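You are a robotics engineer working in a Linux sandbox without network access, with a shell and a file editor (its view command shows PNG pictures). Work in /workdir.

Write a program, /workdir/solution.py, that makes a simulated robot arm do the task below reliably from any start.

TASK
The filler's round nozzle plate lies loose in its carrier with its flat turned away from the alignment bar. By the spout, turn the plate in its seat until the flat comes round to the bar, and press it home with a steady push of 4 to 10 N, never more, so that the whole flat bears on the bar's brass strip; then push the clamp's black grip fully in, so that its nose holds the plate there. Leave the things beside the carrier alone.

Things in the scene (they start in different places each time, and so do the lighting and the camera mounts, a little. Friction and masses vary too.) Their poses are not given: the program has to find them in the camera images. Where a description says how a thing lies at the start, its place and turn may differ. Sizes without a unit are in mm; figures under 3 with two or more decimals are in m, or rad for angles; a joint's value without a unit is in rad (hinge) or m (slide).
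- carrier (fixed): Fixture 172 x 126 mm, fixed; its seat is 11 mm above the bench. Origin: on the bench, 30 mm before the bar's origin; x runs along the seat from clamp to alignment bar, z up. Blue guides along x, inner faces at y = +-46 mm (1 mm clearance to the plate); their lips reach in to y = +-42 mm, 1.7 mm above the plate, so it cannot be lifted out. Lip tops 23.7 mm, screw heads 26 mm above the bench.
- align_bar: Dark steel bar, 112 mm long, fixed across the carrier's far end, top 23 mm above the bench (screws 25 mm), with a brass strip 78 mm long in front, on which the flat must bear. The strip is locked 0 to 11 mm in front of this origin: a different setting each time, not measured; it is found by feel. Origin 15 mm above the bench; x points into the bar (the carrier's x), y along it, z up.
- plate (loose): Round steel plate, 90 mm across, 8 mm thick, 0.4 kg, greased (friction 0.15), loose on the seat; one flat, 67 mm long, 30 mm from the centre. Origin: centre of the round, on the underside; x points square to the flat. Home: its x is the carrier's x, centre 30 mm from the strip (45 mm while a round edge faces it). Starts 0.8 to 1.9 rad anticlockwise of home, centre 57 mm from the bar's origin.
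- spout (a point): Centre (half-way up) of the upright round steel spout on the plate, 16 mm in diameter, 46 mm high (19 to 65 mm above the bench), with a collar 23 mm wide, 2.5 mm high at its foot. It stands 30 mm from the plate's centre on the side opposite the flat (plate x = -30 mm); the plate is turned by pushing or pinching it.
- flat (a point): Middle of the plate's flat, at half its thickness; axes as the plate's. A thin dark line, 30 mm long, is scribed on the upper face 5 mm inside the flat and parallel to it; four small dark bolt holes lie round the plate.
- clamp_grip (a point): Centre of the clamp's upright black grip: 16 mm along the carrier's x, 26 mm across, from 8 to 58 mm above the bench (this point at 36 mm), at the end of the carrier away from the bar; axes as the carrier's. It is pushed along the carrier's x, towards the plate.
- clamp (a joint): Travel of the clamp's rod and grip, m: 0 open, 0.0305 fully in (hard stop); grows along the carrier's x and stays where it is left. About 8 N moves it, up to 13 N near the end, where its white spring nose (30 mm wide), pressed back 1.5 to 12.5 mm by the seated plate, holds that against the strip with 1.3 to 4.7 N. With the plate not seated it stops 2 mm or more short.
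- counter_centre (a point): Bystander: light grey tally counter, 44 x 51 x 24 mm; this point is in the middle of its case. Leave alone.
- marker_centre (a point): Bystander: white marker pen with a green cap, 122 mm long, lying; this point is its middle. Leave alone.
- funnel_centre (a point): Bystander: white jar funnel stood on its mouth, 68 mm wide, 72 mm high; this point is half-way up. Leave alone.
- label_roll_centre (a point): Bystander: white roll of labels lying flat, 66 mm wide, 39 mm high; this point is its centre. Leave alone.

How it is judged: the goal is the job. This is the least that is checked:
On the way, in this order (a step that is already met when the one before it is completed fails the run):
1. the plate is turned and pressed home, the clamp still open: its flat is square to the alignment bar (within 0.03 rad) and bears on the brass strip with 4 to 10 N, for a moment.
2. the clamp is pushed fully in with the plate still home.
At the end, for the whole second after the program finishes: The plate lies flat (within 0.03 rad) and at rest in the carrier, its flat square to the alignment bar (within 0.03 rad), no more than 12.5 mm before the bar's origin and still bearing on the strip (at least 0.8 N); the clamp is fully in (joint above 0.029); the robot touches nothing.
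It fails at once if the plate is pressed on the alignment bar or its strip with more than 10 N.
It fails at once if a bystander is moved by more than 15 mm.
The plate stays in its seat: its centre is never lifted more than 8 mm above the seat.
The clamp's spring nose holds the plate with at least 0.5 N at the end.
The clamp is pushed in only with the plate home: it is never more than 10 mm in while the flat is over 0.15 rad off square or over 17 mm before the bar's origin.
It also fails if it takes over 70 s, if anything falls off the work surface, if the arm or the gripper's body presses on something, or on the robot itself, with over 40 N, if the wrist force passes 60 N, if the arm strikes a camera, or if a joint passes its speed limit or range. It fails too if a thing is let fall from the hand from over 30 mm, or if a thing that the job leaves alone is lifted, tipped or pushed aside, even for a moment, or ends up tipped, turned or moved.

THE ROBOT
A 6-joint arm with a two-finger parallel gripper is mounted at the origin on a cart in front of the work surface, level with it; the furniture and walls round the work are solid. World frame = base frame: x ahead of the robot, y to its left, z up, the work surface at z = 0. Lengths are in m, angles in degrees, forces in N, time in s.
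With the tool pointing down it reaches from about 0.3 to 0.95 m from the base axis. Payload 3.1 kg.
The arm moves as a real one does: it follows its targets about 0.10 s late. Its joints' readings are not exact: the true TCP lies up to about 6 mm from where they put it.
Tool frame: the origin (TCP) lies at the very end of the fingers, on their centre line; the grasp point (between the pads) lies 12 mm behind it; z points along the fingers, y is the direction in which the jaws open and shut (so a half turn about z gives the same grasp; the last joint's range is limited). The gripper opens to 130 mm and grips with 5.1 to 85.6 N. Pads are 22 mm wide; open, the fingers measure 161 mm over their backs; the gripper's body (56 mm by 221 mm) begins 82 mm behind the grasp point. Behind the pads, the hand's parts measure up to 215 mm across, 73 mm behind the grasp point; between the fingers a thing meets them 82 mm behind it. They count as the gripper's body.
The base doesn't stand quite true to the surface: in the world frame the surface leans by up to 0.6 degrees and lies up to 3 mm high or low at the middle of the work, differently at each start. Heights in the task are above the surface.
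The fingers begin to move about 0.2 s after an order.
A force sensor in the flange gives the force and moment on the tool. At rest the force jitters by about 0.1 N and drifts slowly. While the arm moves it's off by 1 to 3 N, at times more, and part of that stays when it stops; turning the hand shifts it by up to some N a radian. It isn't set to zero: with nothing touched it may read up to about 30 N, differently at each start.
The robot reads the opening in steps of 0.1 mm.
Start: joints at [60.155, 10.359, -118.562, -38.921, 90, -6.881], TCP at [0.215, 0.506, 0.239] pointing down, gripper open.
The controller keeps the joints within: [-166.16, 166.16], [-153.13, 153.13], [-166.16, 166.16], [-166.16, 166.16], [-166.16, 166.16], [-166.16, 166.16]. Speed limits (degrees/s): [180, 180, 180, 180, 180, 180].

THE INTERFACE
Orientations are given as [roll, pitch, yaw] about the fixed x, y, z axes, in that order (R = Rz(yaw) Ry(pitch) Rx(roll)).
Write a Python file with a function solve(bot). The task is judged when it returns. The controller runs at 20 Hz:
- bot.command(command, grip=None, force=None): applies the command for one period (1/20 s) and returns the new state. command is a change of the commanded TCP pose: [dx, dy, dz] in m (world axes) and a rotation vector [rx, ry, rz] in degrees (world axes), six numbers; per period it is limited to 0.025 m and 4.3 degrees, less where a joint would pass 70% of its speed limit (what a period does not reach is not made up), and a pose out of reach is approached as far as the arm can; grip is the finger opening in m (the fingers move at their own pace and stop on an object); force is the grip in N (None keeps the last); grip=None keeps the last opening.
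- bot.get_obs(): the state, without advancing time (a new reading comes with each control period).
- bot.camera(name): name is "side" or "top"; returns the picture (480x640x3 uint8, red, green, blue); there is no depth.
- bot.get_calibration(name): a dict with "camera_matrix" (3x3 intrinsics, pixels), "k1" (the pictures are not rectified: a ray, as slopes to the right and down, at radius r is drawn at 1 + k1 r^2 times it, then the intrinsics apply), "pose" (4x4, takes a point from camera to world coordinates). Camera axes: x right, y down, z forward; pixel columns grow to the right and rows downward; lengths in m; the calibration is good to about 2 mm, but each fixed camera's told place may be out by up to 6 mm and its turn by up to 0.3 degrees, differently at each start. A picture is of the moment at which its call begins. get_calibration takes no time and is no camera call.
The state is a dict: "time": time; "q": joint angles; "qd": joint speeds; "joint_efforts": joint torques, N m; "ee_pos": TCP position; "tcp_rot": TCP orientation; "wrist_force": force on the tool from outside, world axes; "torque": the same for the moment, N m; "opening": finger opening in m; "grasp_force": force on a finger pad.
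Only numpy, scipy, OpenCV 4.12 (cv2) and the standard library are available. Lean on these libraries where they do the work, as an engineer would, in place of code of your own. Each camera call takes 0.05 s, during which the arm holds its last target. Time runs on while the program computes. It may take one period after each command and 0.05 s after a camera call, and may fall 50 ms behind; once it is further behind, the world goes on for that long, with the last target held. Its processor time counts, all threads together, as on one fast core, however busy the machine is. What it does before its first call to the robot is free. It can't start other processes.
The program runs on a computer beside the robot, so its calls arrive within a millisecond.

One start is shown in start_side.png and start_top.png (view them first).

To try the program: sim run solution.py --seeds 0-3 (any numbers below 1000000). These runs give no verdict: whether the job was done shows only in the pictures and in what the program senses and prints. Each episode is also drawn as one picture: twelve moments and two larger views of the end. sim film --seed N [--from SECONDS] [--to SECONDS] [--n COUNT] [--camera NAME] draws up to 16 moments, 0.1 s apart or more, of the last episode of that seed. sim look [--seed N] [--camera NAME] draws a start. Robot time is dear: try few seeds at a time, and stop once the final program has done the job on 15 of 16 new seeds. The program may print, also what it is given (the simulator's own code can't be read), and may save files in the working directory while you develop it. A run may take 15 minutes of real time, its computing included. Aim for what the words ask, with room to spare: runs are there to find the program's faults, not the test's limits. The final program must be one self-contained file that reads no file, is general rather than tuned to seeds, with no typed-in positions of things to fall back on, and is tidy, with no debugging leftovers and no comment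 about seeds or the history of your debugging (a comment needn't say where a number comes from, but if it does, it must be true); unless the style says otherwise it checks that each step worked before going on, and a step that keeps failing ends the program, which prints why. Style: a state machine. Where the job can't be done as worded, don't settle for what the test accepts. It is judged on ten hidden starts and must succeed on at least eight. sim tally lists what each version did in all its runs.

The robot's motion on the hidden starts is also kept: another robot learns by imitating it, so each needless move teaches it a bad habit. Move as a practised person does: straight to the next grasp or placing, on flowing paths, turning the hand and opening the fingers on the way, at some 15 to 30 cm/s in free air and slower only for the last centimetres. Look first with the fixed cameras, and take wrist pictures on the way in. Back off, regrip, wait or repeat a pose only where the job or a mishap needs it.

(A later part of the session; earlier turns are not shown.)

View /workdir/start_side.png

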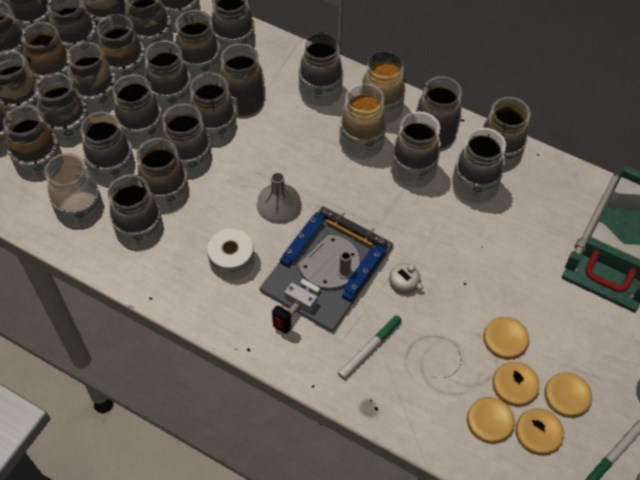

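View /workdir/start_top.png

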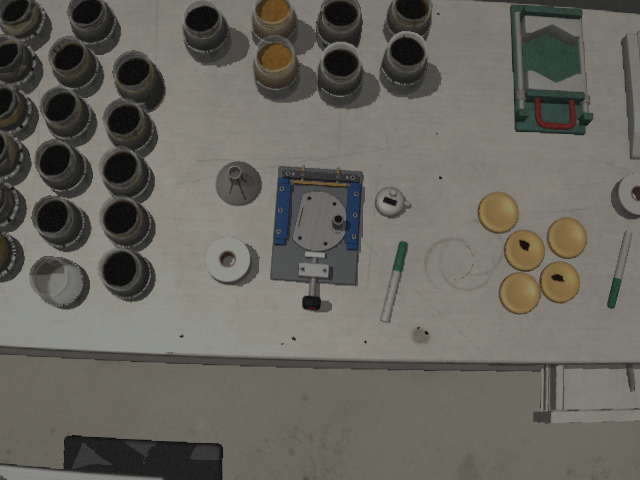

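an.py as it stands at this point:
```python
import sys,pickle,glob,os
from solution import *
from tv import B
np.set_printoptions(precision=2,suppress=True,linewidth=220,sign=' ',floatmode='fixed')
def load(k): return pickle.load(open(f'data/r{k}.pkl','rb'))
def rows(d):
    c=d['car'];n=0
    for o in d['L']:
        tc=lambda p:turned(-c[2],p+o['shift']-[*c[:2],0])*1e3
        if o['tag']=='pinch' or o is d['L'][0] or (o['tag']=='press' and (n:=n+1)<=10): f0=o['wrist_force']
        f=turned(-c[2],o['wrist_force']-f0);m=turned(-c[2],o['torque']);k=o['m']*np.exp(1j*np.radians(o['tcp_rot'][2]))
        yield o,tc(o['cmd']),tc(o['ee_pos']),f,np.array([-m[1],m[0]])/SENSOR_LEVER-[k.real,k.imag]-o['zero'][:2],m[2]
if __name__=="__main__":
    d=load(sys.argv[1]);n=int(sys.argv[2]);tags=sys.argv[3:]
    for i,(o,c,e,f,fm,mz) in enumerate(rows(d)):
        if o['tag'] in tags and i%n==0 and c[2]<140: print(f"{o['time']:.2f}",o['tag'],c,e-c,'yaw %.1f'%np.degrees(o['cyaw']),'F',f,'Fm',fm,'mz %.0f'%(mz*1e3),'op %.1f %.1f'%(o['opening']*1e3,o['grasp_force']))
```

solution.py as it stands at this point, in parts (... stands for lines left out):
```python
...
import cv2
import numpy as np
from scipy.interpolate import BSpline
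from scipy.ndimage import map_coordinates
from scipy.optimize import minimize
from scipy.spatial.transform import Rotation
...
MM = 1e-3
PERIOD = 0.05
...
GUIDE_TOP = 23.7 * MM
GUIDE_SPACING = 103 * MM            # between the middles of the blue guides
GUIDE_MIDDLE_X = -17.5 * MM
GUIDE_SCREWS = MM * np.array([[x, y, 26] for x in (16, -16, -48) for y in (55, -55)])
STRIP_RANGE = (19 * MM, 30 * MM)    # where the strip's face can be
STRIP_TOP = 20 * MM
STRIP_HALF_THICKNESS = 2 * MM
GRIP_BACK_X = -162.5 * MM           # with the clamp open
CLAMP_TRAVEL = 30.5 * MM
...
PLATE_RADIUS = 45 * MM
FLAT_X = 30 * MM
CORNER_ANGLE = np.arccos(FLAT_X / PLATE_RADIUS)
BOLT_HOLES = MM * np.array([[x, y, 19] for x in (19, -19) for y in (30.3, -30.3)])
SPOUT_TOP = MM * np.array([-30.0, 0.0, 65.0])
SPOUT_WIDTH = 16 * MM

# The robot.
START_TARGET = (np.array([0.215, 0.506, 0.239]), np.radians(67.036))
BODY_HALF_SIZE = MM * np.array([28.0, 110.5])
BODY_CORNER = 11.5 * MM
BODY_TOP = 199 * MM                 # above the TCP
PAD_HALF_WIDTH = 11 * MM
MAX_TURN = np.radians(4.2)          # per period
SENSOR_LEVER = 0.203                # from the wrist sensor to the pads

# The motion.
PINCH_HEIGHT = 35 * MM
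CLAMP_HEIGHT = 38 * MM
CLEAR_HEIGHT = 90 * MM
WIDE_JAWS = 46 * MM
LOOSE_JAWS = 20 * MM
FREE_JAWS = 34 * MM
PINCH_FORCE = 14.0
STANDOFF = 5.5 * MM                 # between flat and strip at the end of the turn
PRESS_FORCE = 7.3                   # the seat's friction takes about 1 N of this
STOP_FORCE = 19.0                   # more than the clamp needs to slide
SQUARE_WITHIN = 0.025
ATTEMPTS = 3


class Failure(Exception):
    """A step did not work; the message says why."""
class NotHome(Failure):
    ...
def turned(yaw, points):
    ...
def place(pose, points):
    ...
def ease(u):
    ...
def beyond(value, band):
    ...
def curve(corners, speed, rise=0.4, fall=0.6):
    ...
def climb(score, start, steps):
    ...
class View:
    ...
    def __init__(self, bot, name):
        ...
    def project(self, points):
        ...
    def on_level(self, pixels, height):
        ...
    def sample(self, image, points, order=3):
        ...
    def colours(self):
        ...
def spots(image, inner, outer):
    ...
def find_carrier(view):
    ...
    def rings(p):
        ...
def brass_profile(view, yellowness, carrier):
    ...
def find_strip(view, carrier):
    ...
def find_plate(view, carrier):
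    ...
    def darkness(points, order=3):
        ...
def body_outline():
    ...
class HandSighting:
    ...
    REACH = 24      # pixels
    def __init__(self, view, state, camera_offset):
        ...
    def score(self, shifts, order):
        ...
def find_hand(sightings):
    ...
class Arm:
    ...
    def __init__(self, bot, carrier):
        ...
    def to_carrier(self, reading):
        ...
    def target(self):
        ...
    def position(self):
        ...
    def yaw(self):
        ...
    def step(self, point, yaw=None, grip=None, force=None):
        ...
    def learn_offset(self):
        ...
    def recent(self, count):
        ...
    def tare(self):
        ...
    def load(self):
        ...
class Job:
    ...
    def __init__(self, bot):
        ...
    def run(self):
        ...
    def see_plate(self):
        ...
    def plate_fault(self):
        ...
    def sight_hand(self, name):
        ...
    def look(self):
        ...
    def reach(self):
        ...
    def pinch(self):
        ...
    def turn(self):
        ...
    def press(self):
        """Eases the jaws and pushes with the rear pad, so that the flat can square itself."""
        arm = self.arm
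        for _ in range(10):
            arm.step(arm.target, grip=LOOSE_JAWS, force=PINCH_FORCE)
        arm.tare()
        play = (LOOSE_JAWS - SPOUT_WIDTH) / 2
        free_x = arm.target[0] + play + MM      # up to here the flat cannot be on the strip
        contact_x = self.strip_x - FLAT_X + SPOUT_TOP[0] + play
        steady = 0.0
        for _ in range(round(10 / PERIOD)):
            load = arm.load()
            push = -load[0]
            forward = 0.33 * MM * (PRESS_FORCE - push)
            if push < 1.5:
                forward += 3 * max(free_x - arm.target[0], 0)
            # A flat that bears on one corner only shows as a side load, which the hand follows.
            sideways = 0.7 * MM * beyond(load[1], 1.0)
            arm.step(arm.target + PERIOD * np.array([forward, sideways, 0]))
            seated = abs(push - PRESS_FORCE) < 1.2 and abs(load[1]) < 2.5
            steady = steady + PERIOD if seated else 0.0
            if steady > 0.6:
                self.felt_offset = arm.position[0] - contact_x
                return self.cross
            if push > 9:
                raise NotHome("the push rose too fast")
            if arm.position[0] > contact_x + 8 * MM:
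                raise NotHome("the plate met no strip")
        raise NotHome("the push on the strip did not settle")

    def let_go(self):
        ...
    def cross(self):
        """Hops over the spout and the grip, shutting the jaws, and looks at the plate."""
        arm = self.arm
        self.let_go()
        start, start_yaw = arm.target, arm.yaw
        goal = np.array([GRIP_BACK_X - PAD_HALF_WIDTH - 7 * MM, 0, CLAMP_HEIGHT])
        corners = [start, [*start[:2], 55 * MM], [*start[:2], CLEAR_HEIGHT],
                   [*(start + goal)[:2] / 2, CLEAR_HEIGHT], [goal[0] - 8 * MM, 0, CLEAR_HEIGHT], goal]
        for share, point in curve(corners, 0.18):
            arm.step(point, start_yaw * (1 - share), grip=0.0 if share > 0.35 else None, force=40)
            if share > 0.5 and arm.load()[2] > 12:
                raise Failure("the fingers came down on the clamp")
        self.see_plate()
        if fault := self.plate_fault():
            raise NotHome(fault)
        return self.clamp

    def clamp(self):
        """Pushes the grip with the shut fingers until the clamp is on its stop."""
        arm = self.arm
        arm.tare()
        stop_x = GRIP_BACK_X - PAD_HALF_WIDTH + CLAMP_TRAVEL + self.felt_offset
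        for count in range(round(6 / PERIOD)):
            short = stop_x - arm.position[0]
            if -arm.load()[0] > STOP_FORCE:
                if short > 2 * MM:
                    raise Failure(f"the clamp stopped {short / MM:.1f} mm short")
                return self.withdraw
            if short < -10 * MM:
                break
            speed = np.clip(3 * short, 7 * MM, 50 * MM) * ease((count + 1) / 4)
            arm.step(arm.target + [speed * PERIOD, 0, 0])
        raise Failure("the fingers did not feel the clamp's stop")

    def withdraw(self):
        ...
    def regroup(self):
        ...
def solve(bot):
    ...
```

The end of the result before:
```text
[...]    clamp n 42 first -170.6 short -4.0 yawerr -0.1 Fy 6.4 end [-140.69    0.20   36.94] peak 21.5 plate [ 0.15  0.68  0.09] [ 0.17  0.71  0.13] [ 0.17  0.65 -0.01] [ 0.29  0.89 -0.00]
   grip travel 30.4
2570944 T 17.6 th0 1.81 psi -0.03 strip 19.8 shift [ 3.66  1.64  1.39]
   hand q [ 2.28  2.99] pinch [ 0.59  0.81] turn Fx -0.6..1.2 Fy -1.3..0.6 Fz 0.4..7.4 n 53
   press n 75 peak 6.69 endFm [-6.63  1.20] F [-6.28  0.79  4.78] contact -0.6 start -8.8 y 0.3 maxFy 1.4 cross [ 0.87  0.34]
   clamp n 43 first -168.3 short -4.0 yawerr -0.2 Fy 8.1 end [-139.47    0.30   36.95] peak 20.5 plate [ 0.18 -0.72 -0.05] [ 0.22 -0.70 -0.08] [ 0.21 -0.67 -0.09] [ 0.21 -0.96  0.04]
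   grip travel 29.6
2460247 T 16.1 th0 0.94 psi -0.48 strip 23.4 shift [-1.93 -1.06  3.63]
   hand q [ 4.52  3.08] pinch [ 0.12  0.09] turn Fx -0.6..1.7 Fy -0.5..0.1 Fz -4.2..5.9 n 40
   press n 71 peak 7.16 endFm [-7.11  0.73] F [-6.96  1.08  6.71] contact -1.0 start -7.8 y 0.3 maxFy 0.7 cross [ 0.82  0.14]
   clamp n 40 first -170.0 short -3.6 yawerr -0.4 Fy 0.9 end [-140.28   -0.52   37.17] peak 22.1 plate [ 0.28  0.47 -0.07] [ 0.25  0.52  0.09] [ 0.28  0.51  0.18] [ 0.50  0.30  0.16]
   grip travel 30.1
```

```bash
cd /workdir; python3 - <<'E'
s=open('solution.py').read()
def R(a,b):
    global s
    assert s.count(a)==1,a
    s=s.replace(a,b)
R("STANDOFF = 5.5 * MM ","STANDOFF = 7 * MM   ")
R("PAD_HALF_WIDTH = 11 * MM\n","FINGER_EDGE = 7.5 * MM              # ahead of the TCP's reading, when pushing the grip\n")
R("GRIP_BACK_X - PAD_HALF_WIDTH - 7 * MM, 0,","GRIP_BACK_X - FINGER_EDGE - 9 * MM + self.felt_offset, 0,")
R("GRIP_BACK_X - PAD_HALF_WIDTH + CLAMP","GRIP_BACK_X - FINGER_EDGE + CLAMP")
R("CLAMP_HEIGHT = 38","CLAMP_HEIGHT = 40")
R("STOP_FORCE = 19.0","STOP_FORCE = 18.0")
R("""            short = stop_x - arm.position[0]
            if -arm.load()[0] > STOP_FORCE:""","""            short, load = stop_x - arm.position[0], arm.load()
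            if -load[0] > STOP_FORCE:""")
R("np.clip(3 * short, 7 * MM","np.clip(3 * (short - 2 * MM), 7 * MM")
R("arm.step(arm.target + [speed * PERIOD, 0, 0])","arm.step(arm.target + PERIOD * np.array([speed, *(0.5 * MM * beyond(load[1:], 2.0))]))")
R("# up to here the flat cannot be on the strip","# up to here the flat is well short of the strip")
open('solution.py','w').write(s)
E
sed -i "s/-143+pe/-139.5+pe/" sm.py
cat > fault.py <<'E'
def HOOK(j):
    lk=j.look
    def look():
        n=lk();k=int(abs(j.bot.get_calibration('top')['pose'][0][3])*1e7)
        if k==2848162: j.plate[2]+=.10
        if k==2575632: j.plate[2]-=.10
        if k==2741585: j.plate[0]+=.024
        return n
    j.look=look
E
cat solution.py harness.py fault.py > dev.py; sim run dev.py --seeds 0-2 | grep -v drawn; python3 sm.py 3;  python3 an.py 2848162 4 press clamp; python3 an.py 2575632 4 press
```

```text
seed 0: ran (27.88 s, 0.33 s of it while the program computed)
  peaks (forces smoothed over 0.04 s; joint_speed as a share of its limit): {'wrist_N': 26.5, 'joint_speed': 0.45}
  printed:
    pinch: the jaws shut to 0.4 mm, not on the spout; trying again
    Done: the plate is home and the clamp is in
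    id 2741585 T 24.825 shift [ 1.94 -1.79  0.08] strip 25.632521226370926 plate [-4.12  0.88  0.1 ]
seed 1: ran (22.68 s, 0.38 s of it while the program computed)
  peaks (forces smoothed over 0.04 s; joint_speed as a share of its limit): {'wrist_N': 22.82, 'joint_speed': 0.48}
  printed:
    Done: the plate is home and the clamp is in
    id 2848162 T 19.5667 shift [-2.42  0.05  4.14] strip 21.77621113185726 plate [-7.83  1.02  0.03]
seed 2: ran (21.6 s)
  peaks (forces smoothed over 0.04 s; joint_speed as a share of its limit): {'wrist_N': 26.47, 'joint_speed': 0.44}
  printed:
    Done: the plate is home and the clamp is in
    id 2575632 T 18.6 shift [5.77 0.45 1.83] strip 19.882516684909792 plate [-9.9  -0.87 -0.24]
3 run
2848162 T 19.6 th0 1.25 psi 0.07 strip 21.8 shift [-2.42  0.05  4.14]
   hand q [ 4.51  3.61] pinch [ 0.14  0.19] turn Fx -1.3..1.0 Fy -1.7..0.2 Fz 0.3..6.3 n 46
   press n 130 peak 7.19 endFm [-7.17 -1.01] F [-6.96 -1.13  4.31] contact -4.3 start -9.3 y -3.3 maxFy 3.6 cross [ 3.48  3.23]
   clamp n 39 first -169.9 short -0.2 yawerr -0.2 Fy 3.1 end [-140.63    0.50   39.10] peak 19.7 plate [ 0.37  1.04 -0.06] [ 0.40  1.02  0.03] [ 0.38  0.98  0.04] [ 0.48  1.13 -0.12]
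   grip travel 28.9
2741585 T 24.8 th0 1.60 psi -0.49 strip 25.6 shift [ 1.94 -1.79  0.08]
   hand q [ 4.61  3.63] pinch [ 0.30  0.12] turn Fx -1.2..1.6 Fy -1.0..0.1 Fz -4.5..6.8 n 50
   press n 86 peak 7.14 endFm [-7.08  1.28] F [-6.40  1.60  5.64] contact -1.5 start -9.2 y 0.4 maxFy 1.3 cross [ 0.86  0.30]
   clamp n 38 first -170.0 short -0.1 yawerr -0.1 Fy 2.2 end [-140.66   -0.55   39.15] peak 21.1 7.92 press [-45.22  -0.00  36.92] [-1.72  1.10 -2.06] yaw -90.0 F [ 0.00  0.00  0.00] Fm [-0.52 -1.92] mz -112 op 15.6 14.0
8.12 press [-45.22  -0.00  36.92] [-0.53  0.94 -0.86] yaw -90.0 F [ 0.00  0.00  0.00] Fm [ 0.02 -0.05] mz -91 op 19.9 0.0
8.32 press [-44.17  -0.00  36.92] [-1.10  0.82 -0.53] yaw -90.0 F [-0.64 -0.45  0.04] Fm [-0.07  0.01] mz -88 op 20.0 0.0
8.52 press [-42.88   0.00  36.92] [-0.75  0.55  0.17] yaw -90.0 F [-1.32 -0.14  0.01] Fm [-0.51  0.06] mz -104 op 20.0 0.3
8.72 press [-42.21  -0.00  36.92] [-0.36  0.32  0.67] yaw -90.0 F [-1.20 -0.08 -0.56] Fm [-0.55  0.08] mz -90 op 20.0 0.3
8.92 press [-41.77  -0.00  36.92] [-0.25  0.20  0.39] yaw -90.0 F [-1.65  0.01  0.81] Fm [-0.85 -0.02] mz -83 op 20.0 0.4
9.12 press [-41.34   0.00  36.92] [-0.46  0.37 -0.20] yaw -90.0 F [-1.14 -0.46  0.91] Fm [-0.76 -0.00] mz -93 op 20.0 0.4
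9.32 press [-40.92   0.00  36.92] [-0.55  0.44 -0.41] yaw -90.0 F [-1.35  0.05  0.86] Fm [-0.83  0.00] mz -98 op 20.0 0.4
9.52 press [-40.49   0.00  36.92] [-0.61  0.44 -0.48] yaw -90.0 F [-1.53 -0.09  1.48] Fm [-1.22  0.10] mz -103 op 20.0 0.6
9.72 press [-40.11   0.00  36.92] [-0.75  0.27 -0.49] yaw -90.0 F [-1.91 -0.56  1.79] Fm [-2.00 -0.30] mz -76 op 20.0 0.9
9.92 press [-39.77   0.00  36.92] [-0.78  0.17 -0.49] yaw -90.0 F [-2.97 -1.10  1.48] Fm [-2.36 -0.64] mz -75 op 20.0 1.1
10.12 press [-39.48  -0.00  36.92] [-0.88  0.07 -0.49] yaw -90.0 F [-3.90 -1.52  1.81] Fm [-3.64 -1.17] mz -57 op 20.0 1.7
10.32 press [-39.26  -0.06  36.92] [-0.93  0.00 -0.49] yaw -90.0 F [-4.64 -2.12  2.60] Fm [-4.69 -1.73] mz -60 op 20.0 2.2
10.52 press [-39.11  -0.18  36.92] [-0.94 -0.00 -0.50] yaw -90.0 F [-5.18 -2.51  3.07] Fm [-5.26 -2.10] mz -54 op 20.0 2.5
10.72 press [-38.98  -0.34  36.92] [-0.93  0.02 -0.50] yaw -90.0 F [-5.67 -2.49  2.74] Fm [-5.47 -2.30] mz -59 op 20.0 2.6
10.92 press [-38.87  -0.53  36.92] [-0.92  0.06 -0.50] yaw -90.0 F [-5.49 -2.59  2.66] Fm [-5.80 -2.43] mz -43 op 20.0 2.7
11.12 press [-38.77  -0.74  36.92] [-0.88  0.13 -0.51] yaw -90.0 F [-5.65 -2.80  2.92] Fm [-5.94 -2.59] mz -39 op 20.0 2.8
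11.32 press [-38.68  -0.97  36.92] [-0.85  0.18 -0.50] yaw -90.0 F [-5.59 -2.87  3.04] Fm [-5.98 -2.67] mz -54 op 20.0 2.8
11.52 press [-38.60  -1.21  36.92] [-0.80  0.27 -0.50] yaw -90.0 F [-5.63 -3.25  3.05] Fm [-6.14 -2.87] mz -38 op 20.0 2.9
11.72 press [-38.53  -1.47  36.92] [-0.74  0.37 -0.51] yaw -90.0 F [-5.90 -3.46  2.77] Fm [-6.27 -2.96] mz -39 op 20.0 2.9
11.92 press [-38.46  -1.75  36.92] [-0.66  0.48 -0.51] yaw -90.0 F [-6.44 -3.23  2.66] Fm [-6.37 -3.09] mz -29 op 20.0 3.0
12.12 press [-38.39  -2.04  36.92] [-0.58  0.61 -0.50] yaw -90.0 F [-6.16 -3.61  2.83] Fm [-6.49 -3.19] mz -30 op 20.0 3.0
12.32 press [-38.34  -2.35  36.92] [-0.49  0.75 -0.50] yaw -90.0 F [-6.32 -3.62  2.87] Fm [-6.50 -3.26] mz -44 op 20.0 3.1
12.52 press [-38.29  -2.68  36.92] [-0.40  0.89 -0.52] yaw -90.0 F [-6.60 -3.55  3.18] Fm [-6.58 -3.45] mz -42 op 20.0 3.1
12.72 press [-38.25  -3.02  36.92] [-0.29  1.06 -0.51] yaw -90.0 F [-6.48 -3.45  3.15] Fm [-6.38 -3.31] mz -42 op 20.0 3.0
12.92 press [-38.18  -3.32  36.92] [-0.20  1.13 -0.52] yaw -90.0 F [-6.13 -3.11  3.14] Fm [-5.98 -3.02] mz -47 op 20.0 2.8
13.12 press [-38.08  -3.60  36.92] [-0.15  1.20 -0.52] yaw -90.0 F [-5.33 -3.00  2.76] Fm [-5.64 -2.84] mz -54 op 20.0 2.7
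13.32 press [-37.97  -3.85  36.92] [-0.10  1.24 -0.51] yaw -90.0 F [-5.50 -2.69  2.90] Fm [-5.46 -2.68] mz -51 op 20.0 2.6
13.52 press [-37.85  -4.08  36.92] [-0.08  1.28 -0.52] yaw -90.0 F [-5.31 -2.30  3.00] Fm [-5.31 -2.61] mz -45 op 20.0 2.5
13.72 press [-37.72  -4.30  36.92] [-0.06  1.30 -0.52] yaw -90.0 F [-5.78 -2.82  2.50] Fm [-5.29 -2.55] mz -43 op 20.0 2.5
13.92 press [-37.59  -4.51  36.92] [-0.06  1.34 -0.52] yaw -90.0 F [-5.43 -1.96  2.94] Fm [-5.56 -2.25] mz -61 op 20.0 2.6
14.12 press [-37.49  -4.64  36.92] [-0.13  1.40 -0.55] yaw -90.0 F [-6.02 -1.78  3.49] Fm [-6.32 -1.58] mz -41 op 20.0 3.0
14.32 press [-37.44  -4.70  36.92] [-0.17  1.43 -0.56] yaw -90.0 F [-6.83 -1.48  3.93] Fm [-6.73 -1.25] mz -46 op 20.0 3.2
14.52 press [-37.41  -4.73  36.92] [-0.19  1.46 -0.56] yaw -90.0 F [-6.90 -1.05  4.31] Fm [-7.03 -1.05] mz -46 op 20.1 3.3
14.72 press [-37.40  -4.73  36.92] [-0.20  1.45 -0.56] yaw -90.0 F [-7.01 -1.23  4.42] Fm [-7.17 -1.01] mz -57 op 20.1 3.3
16.97 clamp [-174.13    0.00   40.00] [-4.94  0.42 -0.37] yaw 0.0 F [ 0.75 -7.29  0.65] Fm [-0.28  0.14] mz -175 op 0.4 0.0
17.17 clamp [-164.13    0.00   40.00] [-5.76  0.53 -0.58] yaw 0.0 F [-6.80 -4.21  7.13] Fm [-8.24  1.67] mz -205 op 0.4 4.1
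17.37 clamp [-154.13    0.00   40.43] [-6.95  0.52 -1.11] yaw 0.0 F [-6.74 -6.12  3.86] Fm [-8.93  1.44] mz -179 op 0.4 4.4
17.57 clamp [-145.57    0.00   40.61] [-6.26  0.54 -1.37] yaw 0.0 F [-7.09 -6.20  2.87] Fm [-8.84  0.62] mz -191 op 0.4 4.3
17.77 clamp [-141.62    0.00   40.75] [-4.86  0.53 -1.58] yaw 0.0 F [-9.06 -5.78  3.75] Fm [-10.53   1.03] mz -180 op 0.4 5.1
17.97 clamp [-139.95    0.00   40.93] [-4.39  0.53 -1.75] yaw 0.0 F [-8.95 -5.68  3.41] Fm [-11.18   0.85] mz -181 op 0.4 5.4
18.17 clamp [-138.55    0.00   41.07] [-4.62  0.54 -1.90] yaw 0.0 F [-9.67 -6.33  3.15] Fm [-11.53   0.71] mz -177 op 0.4 5.5
18.37 clamp [-137.15    0.00   41.18] [-4.84  0.53 -2.01] yaw 0.0 F [-9.69 -6.59  3.09] Fm [-11.82   0.58] mz -191 op 0.4 5.7
18.57 clamp [-135.75    0.00   41.28] [-5.01  0.53 -2.12] yaw 0.0 F [-10.74  -6.42   2.84] Fm [-12.20   0.52] mz -191 op 0.4 5.9
7.25 press [-47.12   0.00  36.72] [-2.21  0.01 -1.57] yaw -90.0 F [ 0.00  0.00  0.00] Fm [-0.35  0.11] mz 60 op 15.6 14.0
7.45 press [-47.12   0.00  36.72] [-0.61  0.14 -0.52] yaw -90.0 F [ 0.00  0.00  0.00] Fm [ 0.23 -0.04] mz 35 op 18.4 0.0
7.65 press [-47.12   0.00  36.72] [-0.30  0.26 -0.42] yaw -90.0 F [ 0.00  0.00  0.00] Fm [ 0.12  0.02] mz 57 op 20.0 0.0
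7.85 press [-45.65   0.00  36.72] [-0.79  0.18  0.11] yaw -90.0 F [-0.02 -0.46  0.01] Fm [ 0.01  0.04] mz 56 op 20.0 0.0
8.05 press [-44.57   0.00  36.72] [-0.89 -0.16  0.10] yaw -90.0 F [-0.31 -0.31  0.54] Fm [-0.84 -0.01] mz 25 op 20.0 0.4
8.25 press [-44.02   0.00  36.72] [-0.65 -0.21 -0.05] yaw -90.0 F [-0.86 -0.34  1.39] Fm [-1.01 -0.07] mz 47 op 20.0 0.4
8.45 press [-43.60   0.00  36.72] [-0.72 -0.02 -0.34] yaw -90.0 F [-0.27 -0.52  1.15] Fm [-0.97 -0.17] mz 53 op 20.0 0.4
8.65 press [-43.18   0.00  36.72] [-0.74  0.11 -0.44] yaw -90.0 F [-0.20 -0.48  1.25] Fm [-1.06 -0.15] mz 62 op 20.0 0.5
8.85 press [-42.77   0.00  36.72] [-0.75  0.19 -0.47] yaw -90.0 F [-0.41 -0.38  1.26] Fm [-1.10 -0.14] mz 45 op 20.0 0.5
9.05 press [-42.36   0.00  36.72] [-0.75  0.22 -0.49] yaw -90.0 F [ 0.02 -0.54  1.20] Fm [-1.04 -0.05] mz 64 op 20.0 0.5
9.25 press [-41.96   0.00  36.72] [-0.84  0.22 -0.51] yaw -90.0 F [-1.34 -0.24  2.21] Fm [-2.23  0.23] mz 40 op 20.0 1.0
9.45 press [-41.67   0.00  36.72] [-0.87  0.30 -0.53] yaw -90.0 F [-2.94  0.31  2.90] Fm [-3.41  0.68] mz 50 op 20.0 1.6
9.65 press [-41.43   0.01  36.72] [-0.79  0.38 -0.53] yaw -90.0 F [-3.14  0.50  3.85] Fm [-3.93  1.18] mz 23 op 20.0 1.8
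9.85 press [-41.20   0.03  36.72] [-0.71  0.33 -0.53] yaw -90.0 F [-3.00  0.55  3.59] Fm [-3.60  1.21] mz 27 op 20.0 1.7
10.05 press [-40.95   0.06  36.72] [-0.68  0.26 -0.53] yaw -90.0 F [-2.60  0.46  3.45] Fm [-3.33  1.10] mz 42 op 20.0 1.5
10.25 press [-40.68   0.07  36.72] [-0.67  0.24 -0.52] yaw -90.0 F [-2.40  0.29  2.50] Fm [-3.16  1.09] mz 31 op 20.0 1.4
10.45 press [-40.40   0.07  36.72] [-0.68  0.24 -0.52] yaw -90.0 F [-2.46  0.53  2.40] Fm [-2.92  0.99] mz 47 op 20.0 1.4
10.65 press [-40.16   0.09  36.72] [-0.78  0.28 -0.52] yaw -90.0 F [-3.68  0.92  3.71] Fm [-4.40  1.47] mz 24 op 20.0 2.0
10.85 press [-40.00   0.18  36.72] [-0.80  0.32 -0.55] yaw -90.0 F [-4.30  1.28  4.38] Fm [-5.42  1.88] mz 32 op 20.0 2.5
11.05 press [-39.88   0.30  36.72] [-0.81  0.33 -0.55] yaw -90.0 F [-4.43  1.44  4.41] Fm [-5.58  1.89] mz 23 op 20.0 2.6
11.25 press [-39.77   0.42  36.72] [-0.82  0.35 -0.55] yaw -90.0 F [-4.97  1.60  4.25] Fm [-5.59  1.91] mz 13 op 20.0 2.6
11.45 press [-39.66   0.55  36.72] [-0.82  0.35 -0.56] yaw -90.0 F [-4.72  1.00  4.54] Fm [-5.82  1.92] mz 14 op 20.0 2.6
11.65 press [-39.55   0.68  36.72] [-0.82  0.35 -0.55] yaw -90.0 F [-4.93  0.93  5.19] Fm [-5.79  1.92] mz 16 op 20.0 2.7
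11.85 press [-39.45   0.81  36.72] [-0.82  0.36 -0.55] yaw -90.0 F [-4.55  1.43  5.10] Fm [-5.76  1.94] mz 13 op 20.0 2.6
12.05 press [-39.35   0.94  36.72] [-0.82  0.36 -0.55] yaw -90.0 F [-4.35  1.32  5.01] Fm [-5.73  1.95] mz 21 op 20.0 2.6
12.25 press [-39.24   1.08  36.72] [-0.81  0.37 -0.56] yaw -90.0 F [-4.42  1.60  4.92] Fm [-5.66  1.96] mz 20 op 20.0 2.6
12.45 press [-39.14   1.21  36.72] [-0.82  0.37 -0.55] yaw -90.0 F [-4.48  1.40  4.64] Fm [-5.79  1.94] mz 18 op 20.0 2.6
12.65 press [-39.04   1.34  36.72] [-0.82  0.37 -0.55] yaw -90.0 F [-4.68  1.27  4.81] Fm [-5.79  2.00] mz 33 op 20.0 2.7
12.85 press [-38.94   1.47  36.72] [-0.83  0.35 -0.55] yaw -90.0 F [-4.91  1.29  5.20] Fm [-5.79  1.96] mz 27 op 20.0 2.7
13.05 press [-38.85   1.60  36.72] [-0.85  0.31 -0.55] yaw -90.0 F [-4.91  1.54  5.09] Fm [-6.12  1.84] mz 17 op 20.0 2.8
13.25 press [-38.78   1.70  36.72] [-0.89  0.28 -0.56] yaw -90.0 F [-5.66  1.08  5.85] Fm [-6.44  1.67] mz 22 op 20.0 2.9
13.45 press [-38.73   1.78  36.72] [-0.93  0.20 -0.56] yaw -90.0 F [-5.84  0.51  5.50] Fm [-6.70  1.41] mz 33 op 20.0 3.1
13.65 press [-38.70   1.83  36.72] [-0.95  0.18 -0.57] yaw -90.0 F [-5.85  0.81  5.79] Fm [-6.92  1.33] mz 20 op 20.0 3.2
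Traceback (most recent call last):
  File "/workdir/sm.py", line 16, in <module>
    print('plate',*[(find_plate(V(p),d['seen'][p[0]])-[d['strip']-.03,0,0])*[1e3,1e3,100] for p in d['pics'][4:]])
                     ~~~~~~~~~~^^^^^^^^^^^^^^^^^^^^^^
  File "/workdir/solution.py", line 238, in find_plate
    raise Failure("the plate's bolt holes and spout cannot be made out")
solution.Failure: the plate's bolt holes and spout cannot be made out
```

```bash
cd /workdir; python3 - <<'E'
m=open('sm.py').read()
m=m.replace("for p in d['pics'][4:]]","for p in d['pics'][-4:]]")
i=m.index("    def gx");j=m.index("while len")
m=m[:i]+'''    out=[]
    for k in(0,1):
        a,b=V(d['pics'][k]),V(d['pics'][k-2]);c=d['seen'][d['pics'][k][0]]
        X,Y=np.meshgrid(np.arange(-.170,-.150,.0005),np.arange(-.016,.016,.0005));P=np.dstack([X,Y,X*0+.05])
        if k: P=np.dstack([X*0-.1625,Y,(X+.170)*1.8+.018])
        g=lambda v,s:np.array([v.sample(v.rgb[...,ch],place(c,P+[s,0,0]),1) for ch in(0,1)]).ravel().clip(0,np.percentile(a.grey,30))
        ss=np.arange(.022,.036,.0001);r=g(a,0);out.append(ss[np.argmax([np.corrcoef(r,g(b,s))[0,1] for s in ss])]*1e3)
    print('   grip travel',np.array(out))
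'''+m[j:]
open('sm.py','w').write(m)
E
python3 sm.py 8 | grep -E "T |grip|clamp"; python3 an.py 2848162 1 cross | cut -c1-170; python3 an.py 2848162 1 clamp withdraw | sed -n 33,48p
```

```text
2722600 T 16.9 th0 1.73 psi -0.41 strip 26.2 shift [ 0.07  1.05  2.87]
   clamp n 40 first -170.3 short -0.0 yawerr -0.2 Fy 2.8 end [-140.68   -0.26   36.84] peak 22.0 plate [ 0.28  0.32 -0.13] [ 0.30  0.33 -0.07] [ 0.29  0.31 -0.13] [ 0.25  0.60 -0.22]
   grip travel [ 29.10  22.00]
2687495 T 15.4 th0 1.70 psi -0.36 strip 24.5 shift [-0.20 -1.05  4.13]
   clamp n 40 first -173.0 short -0.4 yawerr -0.3 Fy 3.1 end [-143.06   -0.63   36.99] peak 22.7 plate [-0.06  0.08  0.21] [-0.01  0.04  0.13] [-0.02  0.08  0.08] [ 0.08 -0.12 -0.24]
   grip travel [ 29.50  22.00]
2539160 T 16.3 th0 1.21 psi -0.03 strip 28.0 shift [ 0.24 -6.51  4.22]
   clamp n 42 first -170.6 short -0.5 yawerr -0.1 Fy 6.4 end [-140.69    0.20   36.94] peak 21.5 plate [ 0.15  0.68  0.09] [ 0.17  0.71  0.13] [ 0.17  0.65 -0.01] [ 0.29  0.89 -0.00]
   grip travel [ 29.50  29.70]
2570944 T 17.6 th0 1.81 psi -0.03 strip 19.8 shift [ 3.66  1.64  1.39]
   clamp n 43 first -168.3 short -0.5 yawerr -0.2 Fy 8.1 end [-139.47    0.30   36.95] peak 20.5 plate [ 0.18 -0.72 -0.05] [ 0.22 -0.70 -0.08] [ 0.21 -0.67 -0.09] [ 0.21 -0.96  0.04]
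   grip travel [ 28.70  28.80]
2460247 T 16.1 th0 0.94 psi -0.48 strip 23.4 shift [-1.93 -1.06  3.63]
   clamp n 40 first -170.0 short -0.1 yawerr -0.4 Fy 0.9 end [-140.28   -0.52   37.17] peak 22.1 plate [ 0.28  0.47 -0.07] [ 0.25  0.52  0.09] [ 0.28  0.51  0.18] [ 0.50  0.30  0.16]
   grip travel [ 29.40  22.00]
2848162 T 19.6 th0 1.25 psi 0.07 strip 21.8 shift [-2.42  0.05  4.14]
   clamp n 39 first -169.9 short -0.2 yawerr -0.2 Fy 3.1 end [-140.63    0.50   39.10] peak 19.7 plate [ 0.37  1.04 -0.06] [ 0.40  1.02  0.03] [ 0.38  0.98  0.04] [ 0.48  1.13 -0.12]
   grip travel [ 28.50  28.70]
2741585 T 24.8 th0 1.60 psi -0.49 strip 25.6 shift [ 1.94 -1.79  0.08]
   clamp n 38 first -170.0 short -0.1 yawerr -0.1 Fy 2.2 end [-140.66   -0.55   39.15] peak 21.1 plate [ 0.25  0.90  0.09] [ 0.25  0.88  0.10] [ 0.24  0.87  0.19] [ 0.30  0.93  0.06]
   grip travel [ 29.20  22.00]
2575632 T 18.6 th0 0.86 psi -0.45 strip 19.9 shift [ 5.77  0.45  1.83]
   clamp n 40 first -170.3 short -0.3 yawerr -0.1 Fy 3.7 end [-140.70   -0.17   39.10] peak 22.1 plate [ 0.26 -0.92 -0.06] [ 0.22 -0.87 -0.24] [ 0.22 -0.86 -0.28] [-0.02 -0.38 -0.23]
   grip travel [ 29.50  22.00]
14.77 cross [-37.40  -4.73  36.92] [-0.20  1.45 -0.56] yaw -90.0 F [-6.68 -0.96  4.48] Fm [-7.14 -1.07] mz -69 op 20.1 3.3
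14.82 cross [-37.40  -4.73  36.92] [-0.20  1.45 -0.56] yaw -90.0 F [-7.02 -1.39  4.21] Fm [-7.09 -1.00] mz -43 op 20.1 3.3
14.87 cross [-37.40  -4.73  36.92] [-0.20  1.45 -0.56] yaw -90.0 F [-7.12 -1.01  4.10] Fm [-7.19 -1.01] mz -55 op 20.1 3.3
14.92 cross [-37.40  -4.73  36.92] [-0.21  1.45 -0.56] yaw -90.0 F [-6.90 -0.87  4.27] Fm [-7.16 -1.05] mz -48 op 20.1 3.3
14.97 cross [-37.40  -4.73  36.92] [ 0.92  2.37 -0.57] yaw -90.0 F [-0.15 -0.44  0.30] Fm [ 0.16  0.14] mz -76 op 26.4 0.0
15.02 cross [-37.40  -4.73  37.02] [ 1.64  3.20 -0.70] yaw -90.0 F [-0.08 -1.23  0.17] Fm [ 0.11  0.03] mz -76 op 31.4 0.0
15.07 cross [-37.40  -4.73  37.85] [ 1.96  3.62 -1.52] yaw -89.6 F [-0.24 -0.35  0.28] Fm [ 0.01 -0.01] mz -98 op 33.1 0.0
15.12 cross [-37.40  -4.73  39.94] [ 1.99  3.91 -3.72] yaw -88.8 F [-0.57 -0.54  0.46] Fm [ 0.12  0.08] mz -80 op 33.7 0.0
15.17 cross [-37.40  -4.73  43.60] [ 1.54  4.48 -7.30] yaw -87.3 F [ 0.15  0.41 -1.42] Fm [ 0.42  0.57] mz -107 op 33.9 0.0
15.22 cross [-37.40  -4.73  48.94] [  0.59   3.91 -10.59] yaw -85.2 F [-0.78 -0.16 -2.02] Fm [ 0.06  0.11] mz -95 op 34.0 0.0
15.27 cross [-37.40  -4.73  55.85] [ -0.07   3.05 -13.52] yaw -82.5 F [-0.73  0.63 -0.96] Fm [ 0.01  0.06] mz -108 op 34.0 0.0
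15.32 cross [-37.40  -4.73  64.02] [ -0.64   2.16 -16.04] yaw -79.2 F [ 0.13  0.04 -2.13] Fm [ 0.03  0.09] mz -99 op 34.0 0.0
15.37 cross [-37.40  -4.73  72.92] [ -1.39   0.99 -17.81] yaw -75.6 F [-1.90 -4.30 -0.44] Fm [-1.02 -1.21] mz -97 op 34.0 0.0
15.42 cross [-40.43  -4.63  81.21] [  1.90   1.02 -17.77] yaw -72.1 F [ 0.89 -2.33  0.73] Fm [ 0.22 -0.03] mz -91 op 34.0 0.0
15.47 cross [-47.76  -4.39  86.27] [  8.70   1.17 -14.01] yaw -68.5 F [-1.44 -1.50 -0.89] Fm [-0.16  0.30] mz -109 op 34.0 0.0
15.52 cross [-56.40  -4.10  88.72] [16.10  1.77 -7.98] yaw -64.9 F [ 5.90  5.09  2.70] Fm [ 3.48  3.23] mz -97 op 34.0 0.0
15.57 cross [-65.33  -3.81  89.76] [18.35  0.77 -3.82] yaw -61.3 F [-0.08 -2.54  1.73] Fm [ 0.43 -0.26] mz -118 op 34.0 0.0
15.62 cross [-74.32  -3.51  90.00] [18.24  1.02 -2.30] yaw -57.7 F [-1.15 -2.49  0.48] Fm [-0.03  0.09] mz -136 op 34.0 0.0
15.67 cross [-83.31  -3.21  90.00] [18.02  1.25 -1.70] yaw -54.1 F [-1.32 -2.19 -0.38] Fm [-0.07  0.01] mz -114 op 34.0 0.0
15.72 cross [-92.31  -2.92  90.00] [17.89  1.19 -1.46] yaw -50.5 F [-0.60 -2.48 -0.54] Fm [-0.04  0.04] mz -118 op 34.0 0.0
15.77 cross [-101.30   -2.64   90.00] [17.65  1.03 -1.46] yaw -46.9 F [-0.31 -2.40 -1.72] Fm [-0.05  0.11] mz -138 op 34.0 0.0
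15.82 cross [-110.30   -2.35   90.00] [17.35  0.74 -1.49] yaw -43.4 F [-0.81 -3.53 -1.28] Fm [-0.10  0.04] mz -144 op 27.5 0.0
15.87 cross [-119.29   -2.07   90.00] [17.04  0.38 -1.51] yaw -39.8 F [-0.95 -4.83  0.18] Fm [-0.02 -0.02] mz -156 op 15.5 0.0
15.92 cross [-128.29   -1.80   90.00] [16.76  0.04 -1.50] yaw -36.2 F [ 0.43 -4.09 -0.06] Fm [-0.03  0.08] mz -156 op 5.5 0.0
15.97 cross [-137.29   -1.52   90.00] [16.50 -0.30 -1.50] yaw -32.6 F [-0.54 -5.10  1.03] Fm [-0.04  0.01] mz -155 op 1.9 0.0
16.02 cross [-146.28   -1.25   90.00] [16.22 -0.69 -1.46] yaw -29.0 F [-0.18 -4.93  0.33] Fm [-0.09 -0.04] mz -169 op 0.7 0.0
16.07 cross [-155.26   -0.98   89.61] [15.92 -1.07 -1.06] yaw -25.4 F [-1.41 -6.24 -1.13] Fm [-0.37 -0.30] mz -142 op 0.4 0.0
16.12 cross [-163.99   -0.71   87.51] [15.85 -1.06  0.90] yaw -21.8 F [-0.62 -5.84 -0.48] Fm [-0.18  0.14] mz -146 op 0.4 0.0
16.17 cross [-171.69   -0.46   83.00] [14.92 -1.27  4.43] yaw -18.3 F [-0.37 -3.95  1.96] Fm [-0.33  0.09] mz -153 op 0.4 0.0
16.22 cross [-177.13   -0.27   76.34] [12.27 -1.39  8.64] yaw -14.8 F [-2.26 -5.73  0.50] Fm [-0.82  0.20] mz -172 op 0.4 0.0
16.27 cross [-180.12   -0.14   68.89] [ 8.92 -1.69 12.04] yaw -11.6 F [-0.33 -4.83  1.37] Fm [-0.59 -0.07] mz -163 op 0.4 0.0
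16.32 cross [-181.40   -0.07   61.78] [ 5.43 -1.56 12.83] yaw -8.7 F [ 0.43 -5.57  1.25] Fm [-0.63  0.04] mz -153 op 0.4 0.0
16.37 cross [-181.72   -0.03   55.55] [ 2.78 -1.28 11.97] yaw -6.2 F [-0.34 -6.60  0.05] Fm [-0.53 -0.01] mz -167 op 0.4 0.0
16.42 cross [-181.56   -0.01   50.40] [ 1.14 -1.09 10.34] yaw -4.2 F [ 0.42 -6.44 -0.29] Fm [-0.33 -0.06] mz -167 op 0.4 0.0
16.47 cross [-181.22   -0.01   46.38] [ 0.29 -0.96  8.40] yaw -2.6 F [ 0.71 -6.73 -1.32] Fm [-0.25 -0.04] mz -168 op 0.4 0.0
16.52 cross [-180.88   -0.00   43.46] [-0.08 -0.90  6.40] yaw -1.4 F [ 0.62 -6.63 -0.40] Fm [-0.06  0.08] mz -160 op 0.4 0.0
16.57 cross [-180.61   -0.00   41.55] [-0.28 -1.02  4.50] yaw -0.6 F [ 0.76 -7.08 -0.78] Fm [-0.17 -0.06] mz -167 op 0.4 0.0
16.62 cross [-180.45   -0.00   40.49] [-0.32 -1.17  2.84] yaw -0.2 F [ 1.96 -6.65 -0.03] Fm [-0.17 -0.01] mz -151 op 0.4 0.0
16.67 cross [-180.39   -0.00   40.06] [-0.27 -1.29  1.55] yaw -0.0 F [ 1.49 -7.40 -0.03] Fm [-0.09 -0.06] mz -155 op 0.4 0.0
16.72 cross [-180.38    0.00   40.00] [-0.31 -1.27  0.65] yaw 0.0 F [ 1.50 -6.85  0.25] Fm [-0.17 -0.11] mz -179 op 0.4 0.0
18.42 clamp [-136.80    0.00   41.21] [-4.87  0.53 -2.04] yaw 0.0 F [-10.42  -6.48   2.72] Fm [-12.00   0.60] mz -192 op 0.4 5.8
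18.47 clamp [-136.45    0.00   41.23] [-4.92  0.54 -2.07] yaw 0.0 F [-10.36  -6.67   3.05] Fm [-12.00   0.53] mz -192 op 0.4 5.8
18.52 clamp [-136.10    0.00   41.26] [-4.97  0.54 -2.10] yaw 0.0 F [-10.32  -6.39   2.76] Fm [-12.13   0.56] mz -179 op 0.4 5.8
18.57 clamp [-135.75    0.00   41.28] [-5.01  0.53 -2.12] yaw 0.0 F [-10.74  -6.42   2.84] Fm [-12.20   0.52] mz -191 op 0.4 5.9
18.62 clamp [-135.40    0.00   41.31] [-5.25  0.53 -2.17] yaw 0.0 F [-12.05  -5.12   4.25] Fm [-14.36   1.59] mz -195 op 0.4 7.0
18.67 clamp [-135.05    0.00   41.37] [-5.59  0.53 -2.25] yaw 0.0 F [-14.43  -4.81   6.35] Fm [-16.28   2.36] mz -191 op 0.4 8.0
18.72 clamp [-134.70    0.01   41.48] [-5.93  0.49 -2.38] yaw 0.0 F [-16.16  -3.63   8.73] Fm [-18.04   3.15] mz -188 op 0.4 8.9
18.77 withdraw [-134.79    0.01   41.48] [-5.84  0.48 -2.39] yaw 0.0 F [-17.56  -2.52  10.87] Fm [-19.70   3.98] mz -160 op 0.4 9.7
18.82 withdraw [-135.48    0.01   41.50] [-5.15  0.49 -2.42] yaw 0.0 F [-18.16  -2.88  11.14] Fm [-19.67   4.11] mz -180 op 0.4 9.8
18.87 withdraw [-137.21    0.01   41.68] [-3.42  0.50 -2.61] yaw 0.0 F [-17.80  -3.06  11.33] Fm [-19.70   4.09] mz -181 op 0.4 9.8
18.92 withdraw [-140.13    0.01   42.52] [-0.52  0.49 -3.44] yaw 0.0 F [-14.17  -3.70   9.63] Fm [-15.84   3.49] mz -161 op 0.4 7.9
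18.97 withdraw [-143.89    0.00   44.88] [ 3.15  0.70 -5.49] yaw 0.0 F [ 0.29 -9.10 -2.64] Fm [-1.89 -1.42] mz -188 op 0.4 1.0
19.02 withdraw [-147.54    0.00   49.31] [ 6.32  1.65 -8.15] yaw 0.0 F [ 2.11 -7.62 -1.16] Fm [ 0.20 -0.24] mz -189 op 0.4 0.0
19.07 withdraw [-150.41    0.00   55.47] [  7.05   1.86 -10.65] yaw 0.0 F [ 1.43 -7.46 -1.35] Fm [-0.00 -0.07] mz -170 op 0.4 0.0
19.12 withdraw [-152.39    0.00   62.61] [  6.23   1.79 -12.50] yaw 0.0 F [ 1.05 -7.01 -1.28] Fm [-0.09  0.11] mz -166 op 0.4 0.0
19.17 withdraw [-153.59    0.00   69.79] [  4.67   1.36 -13.28] yaw 0.0 F [ 0.80 -7.70 -0.21] Fm [-0.14  0.22] mz -168 op 0.4 0.0
numpy/lib/_function_base_impl.py:3065: RuntimeWarning: invalid value encountered in divide
  c /= stddev[:, None]
numpy/lib/_function_base_impl.py:3066: RuntimeWarning: invalid value encountered in divide
  c /= stddev[None, :]
```

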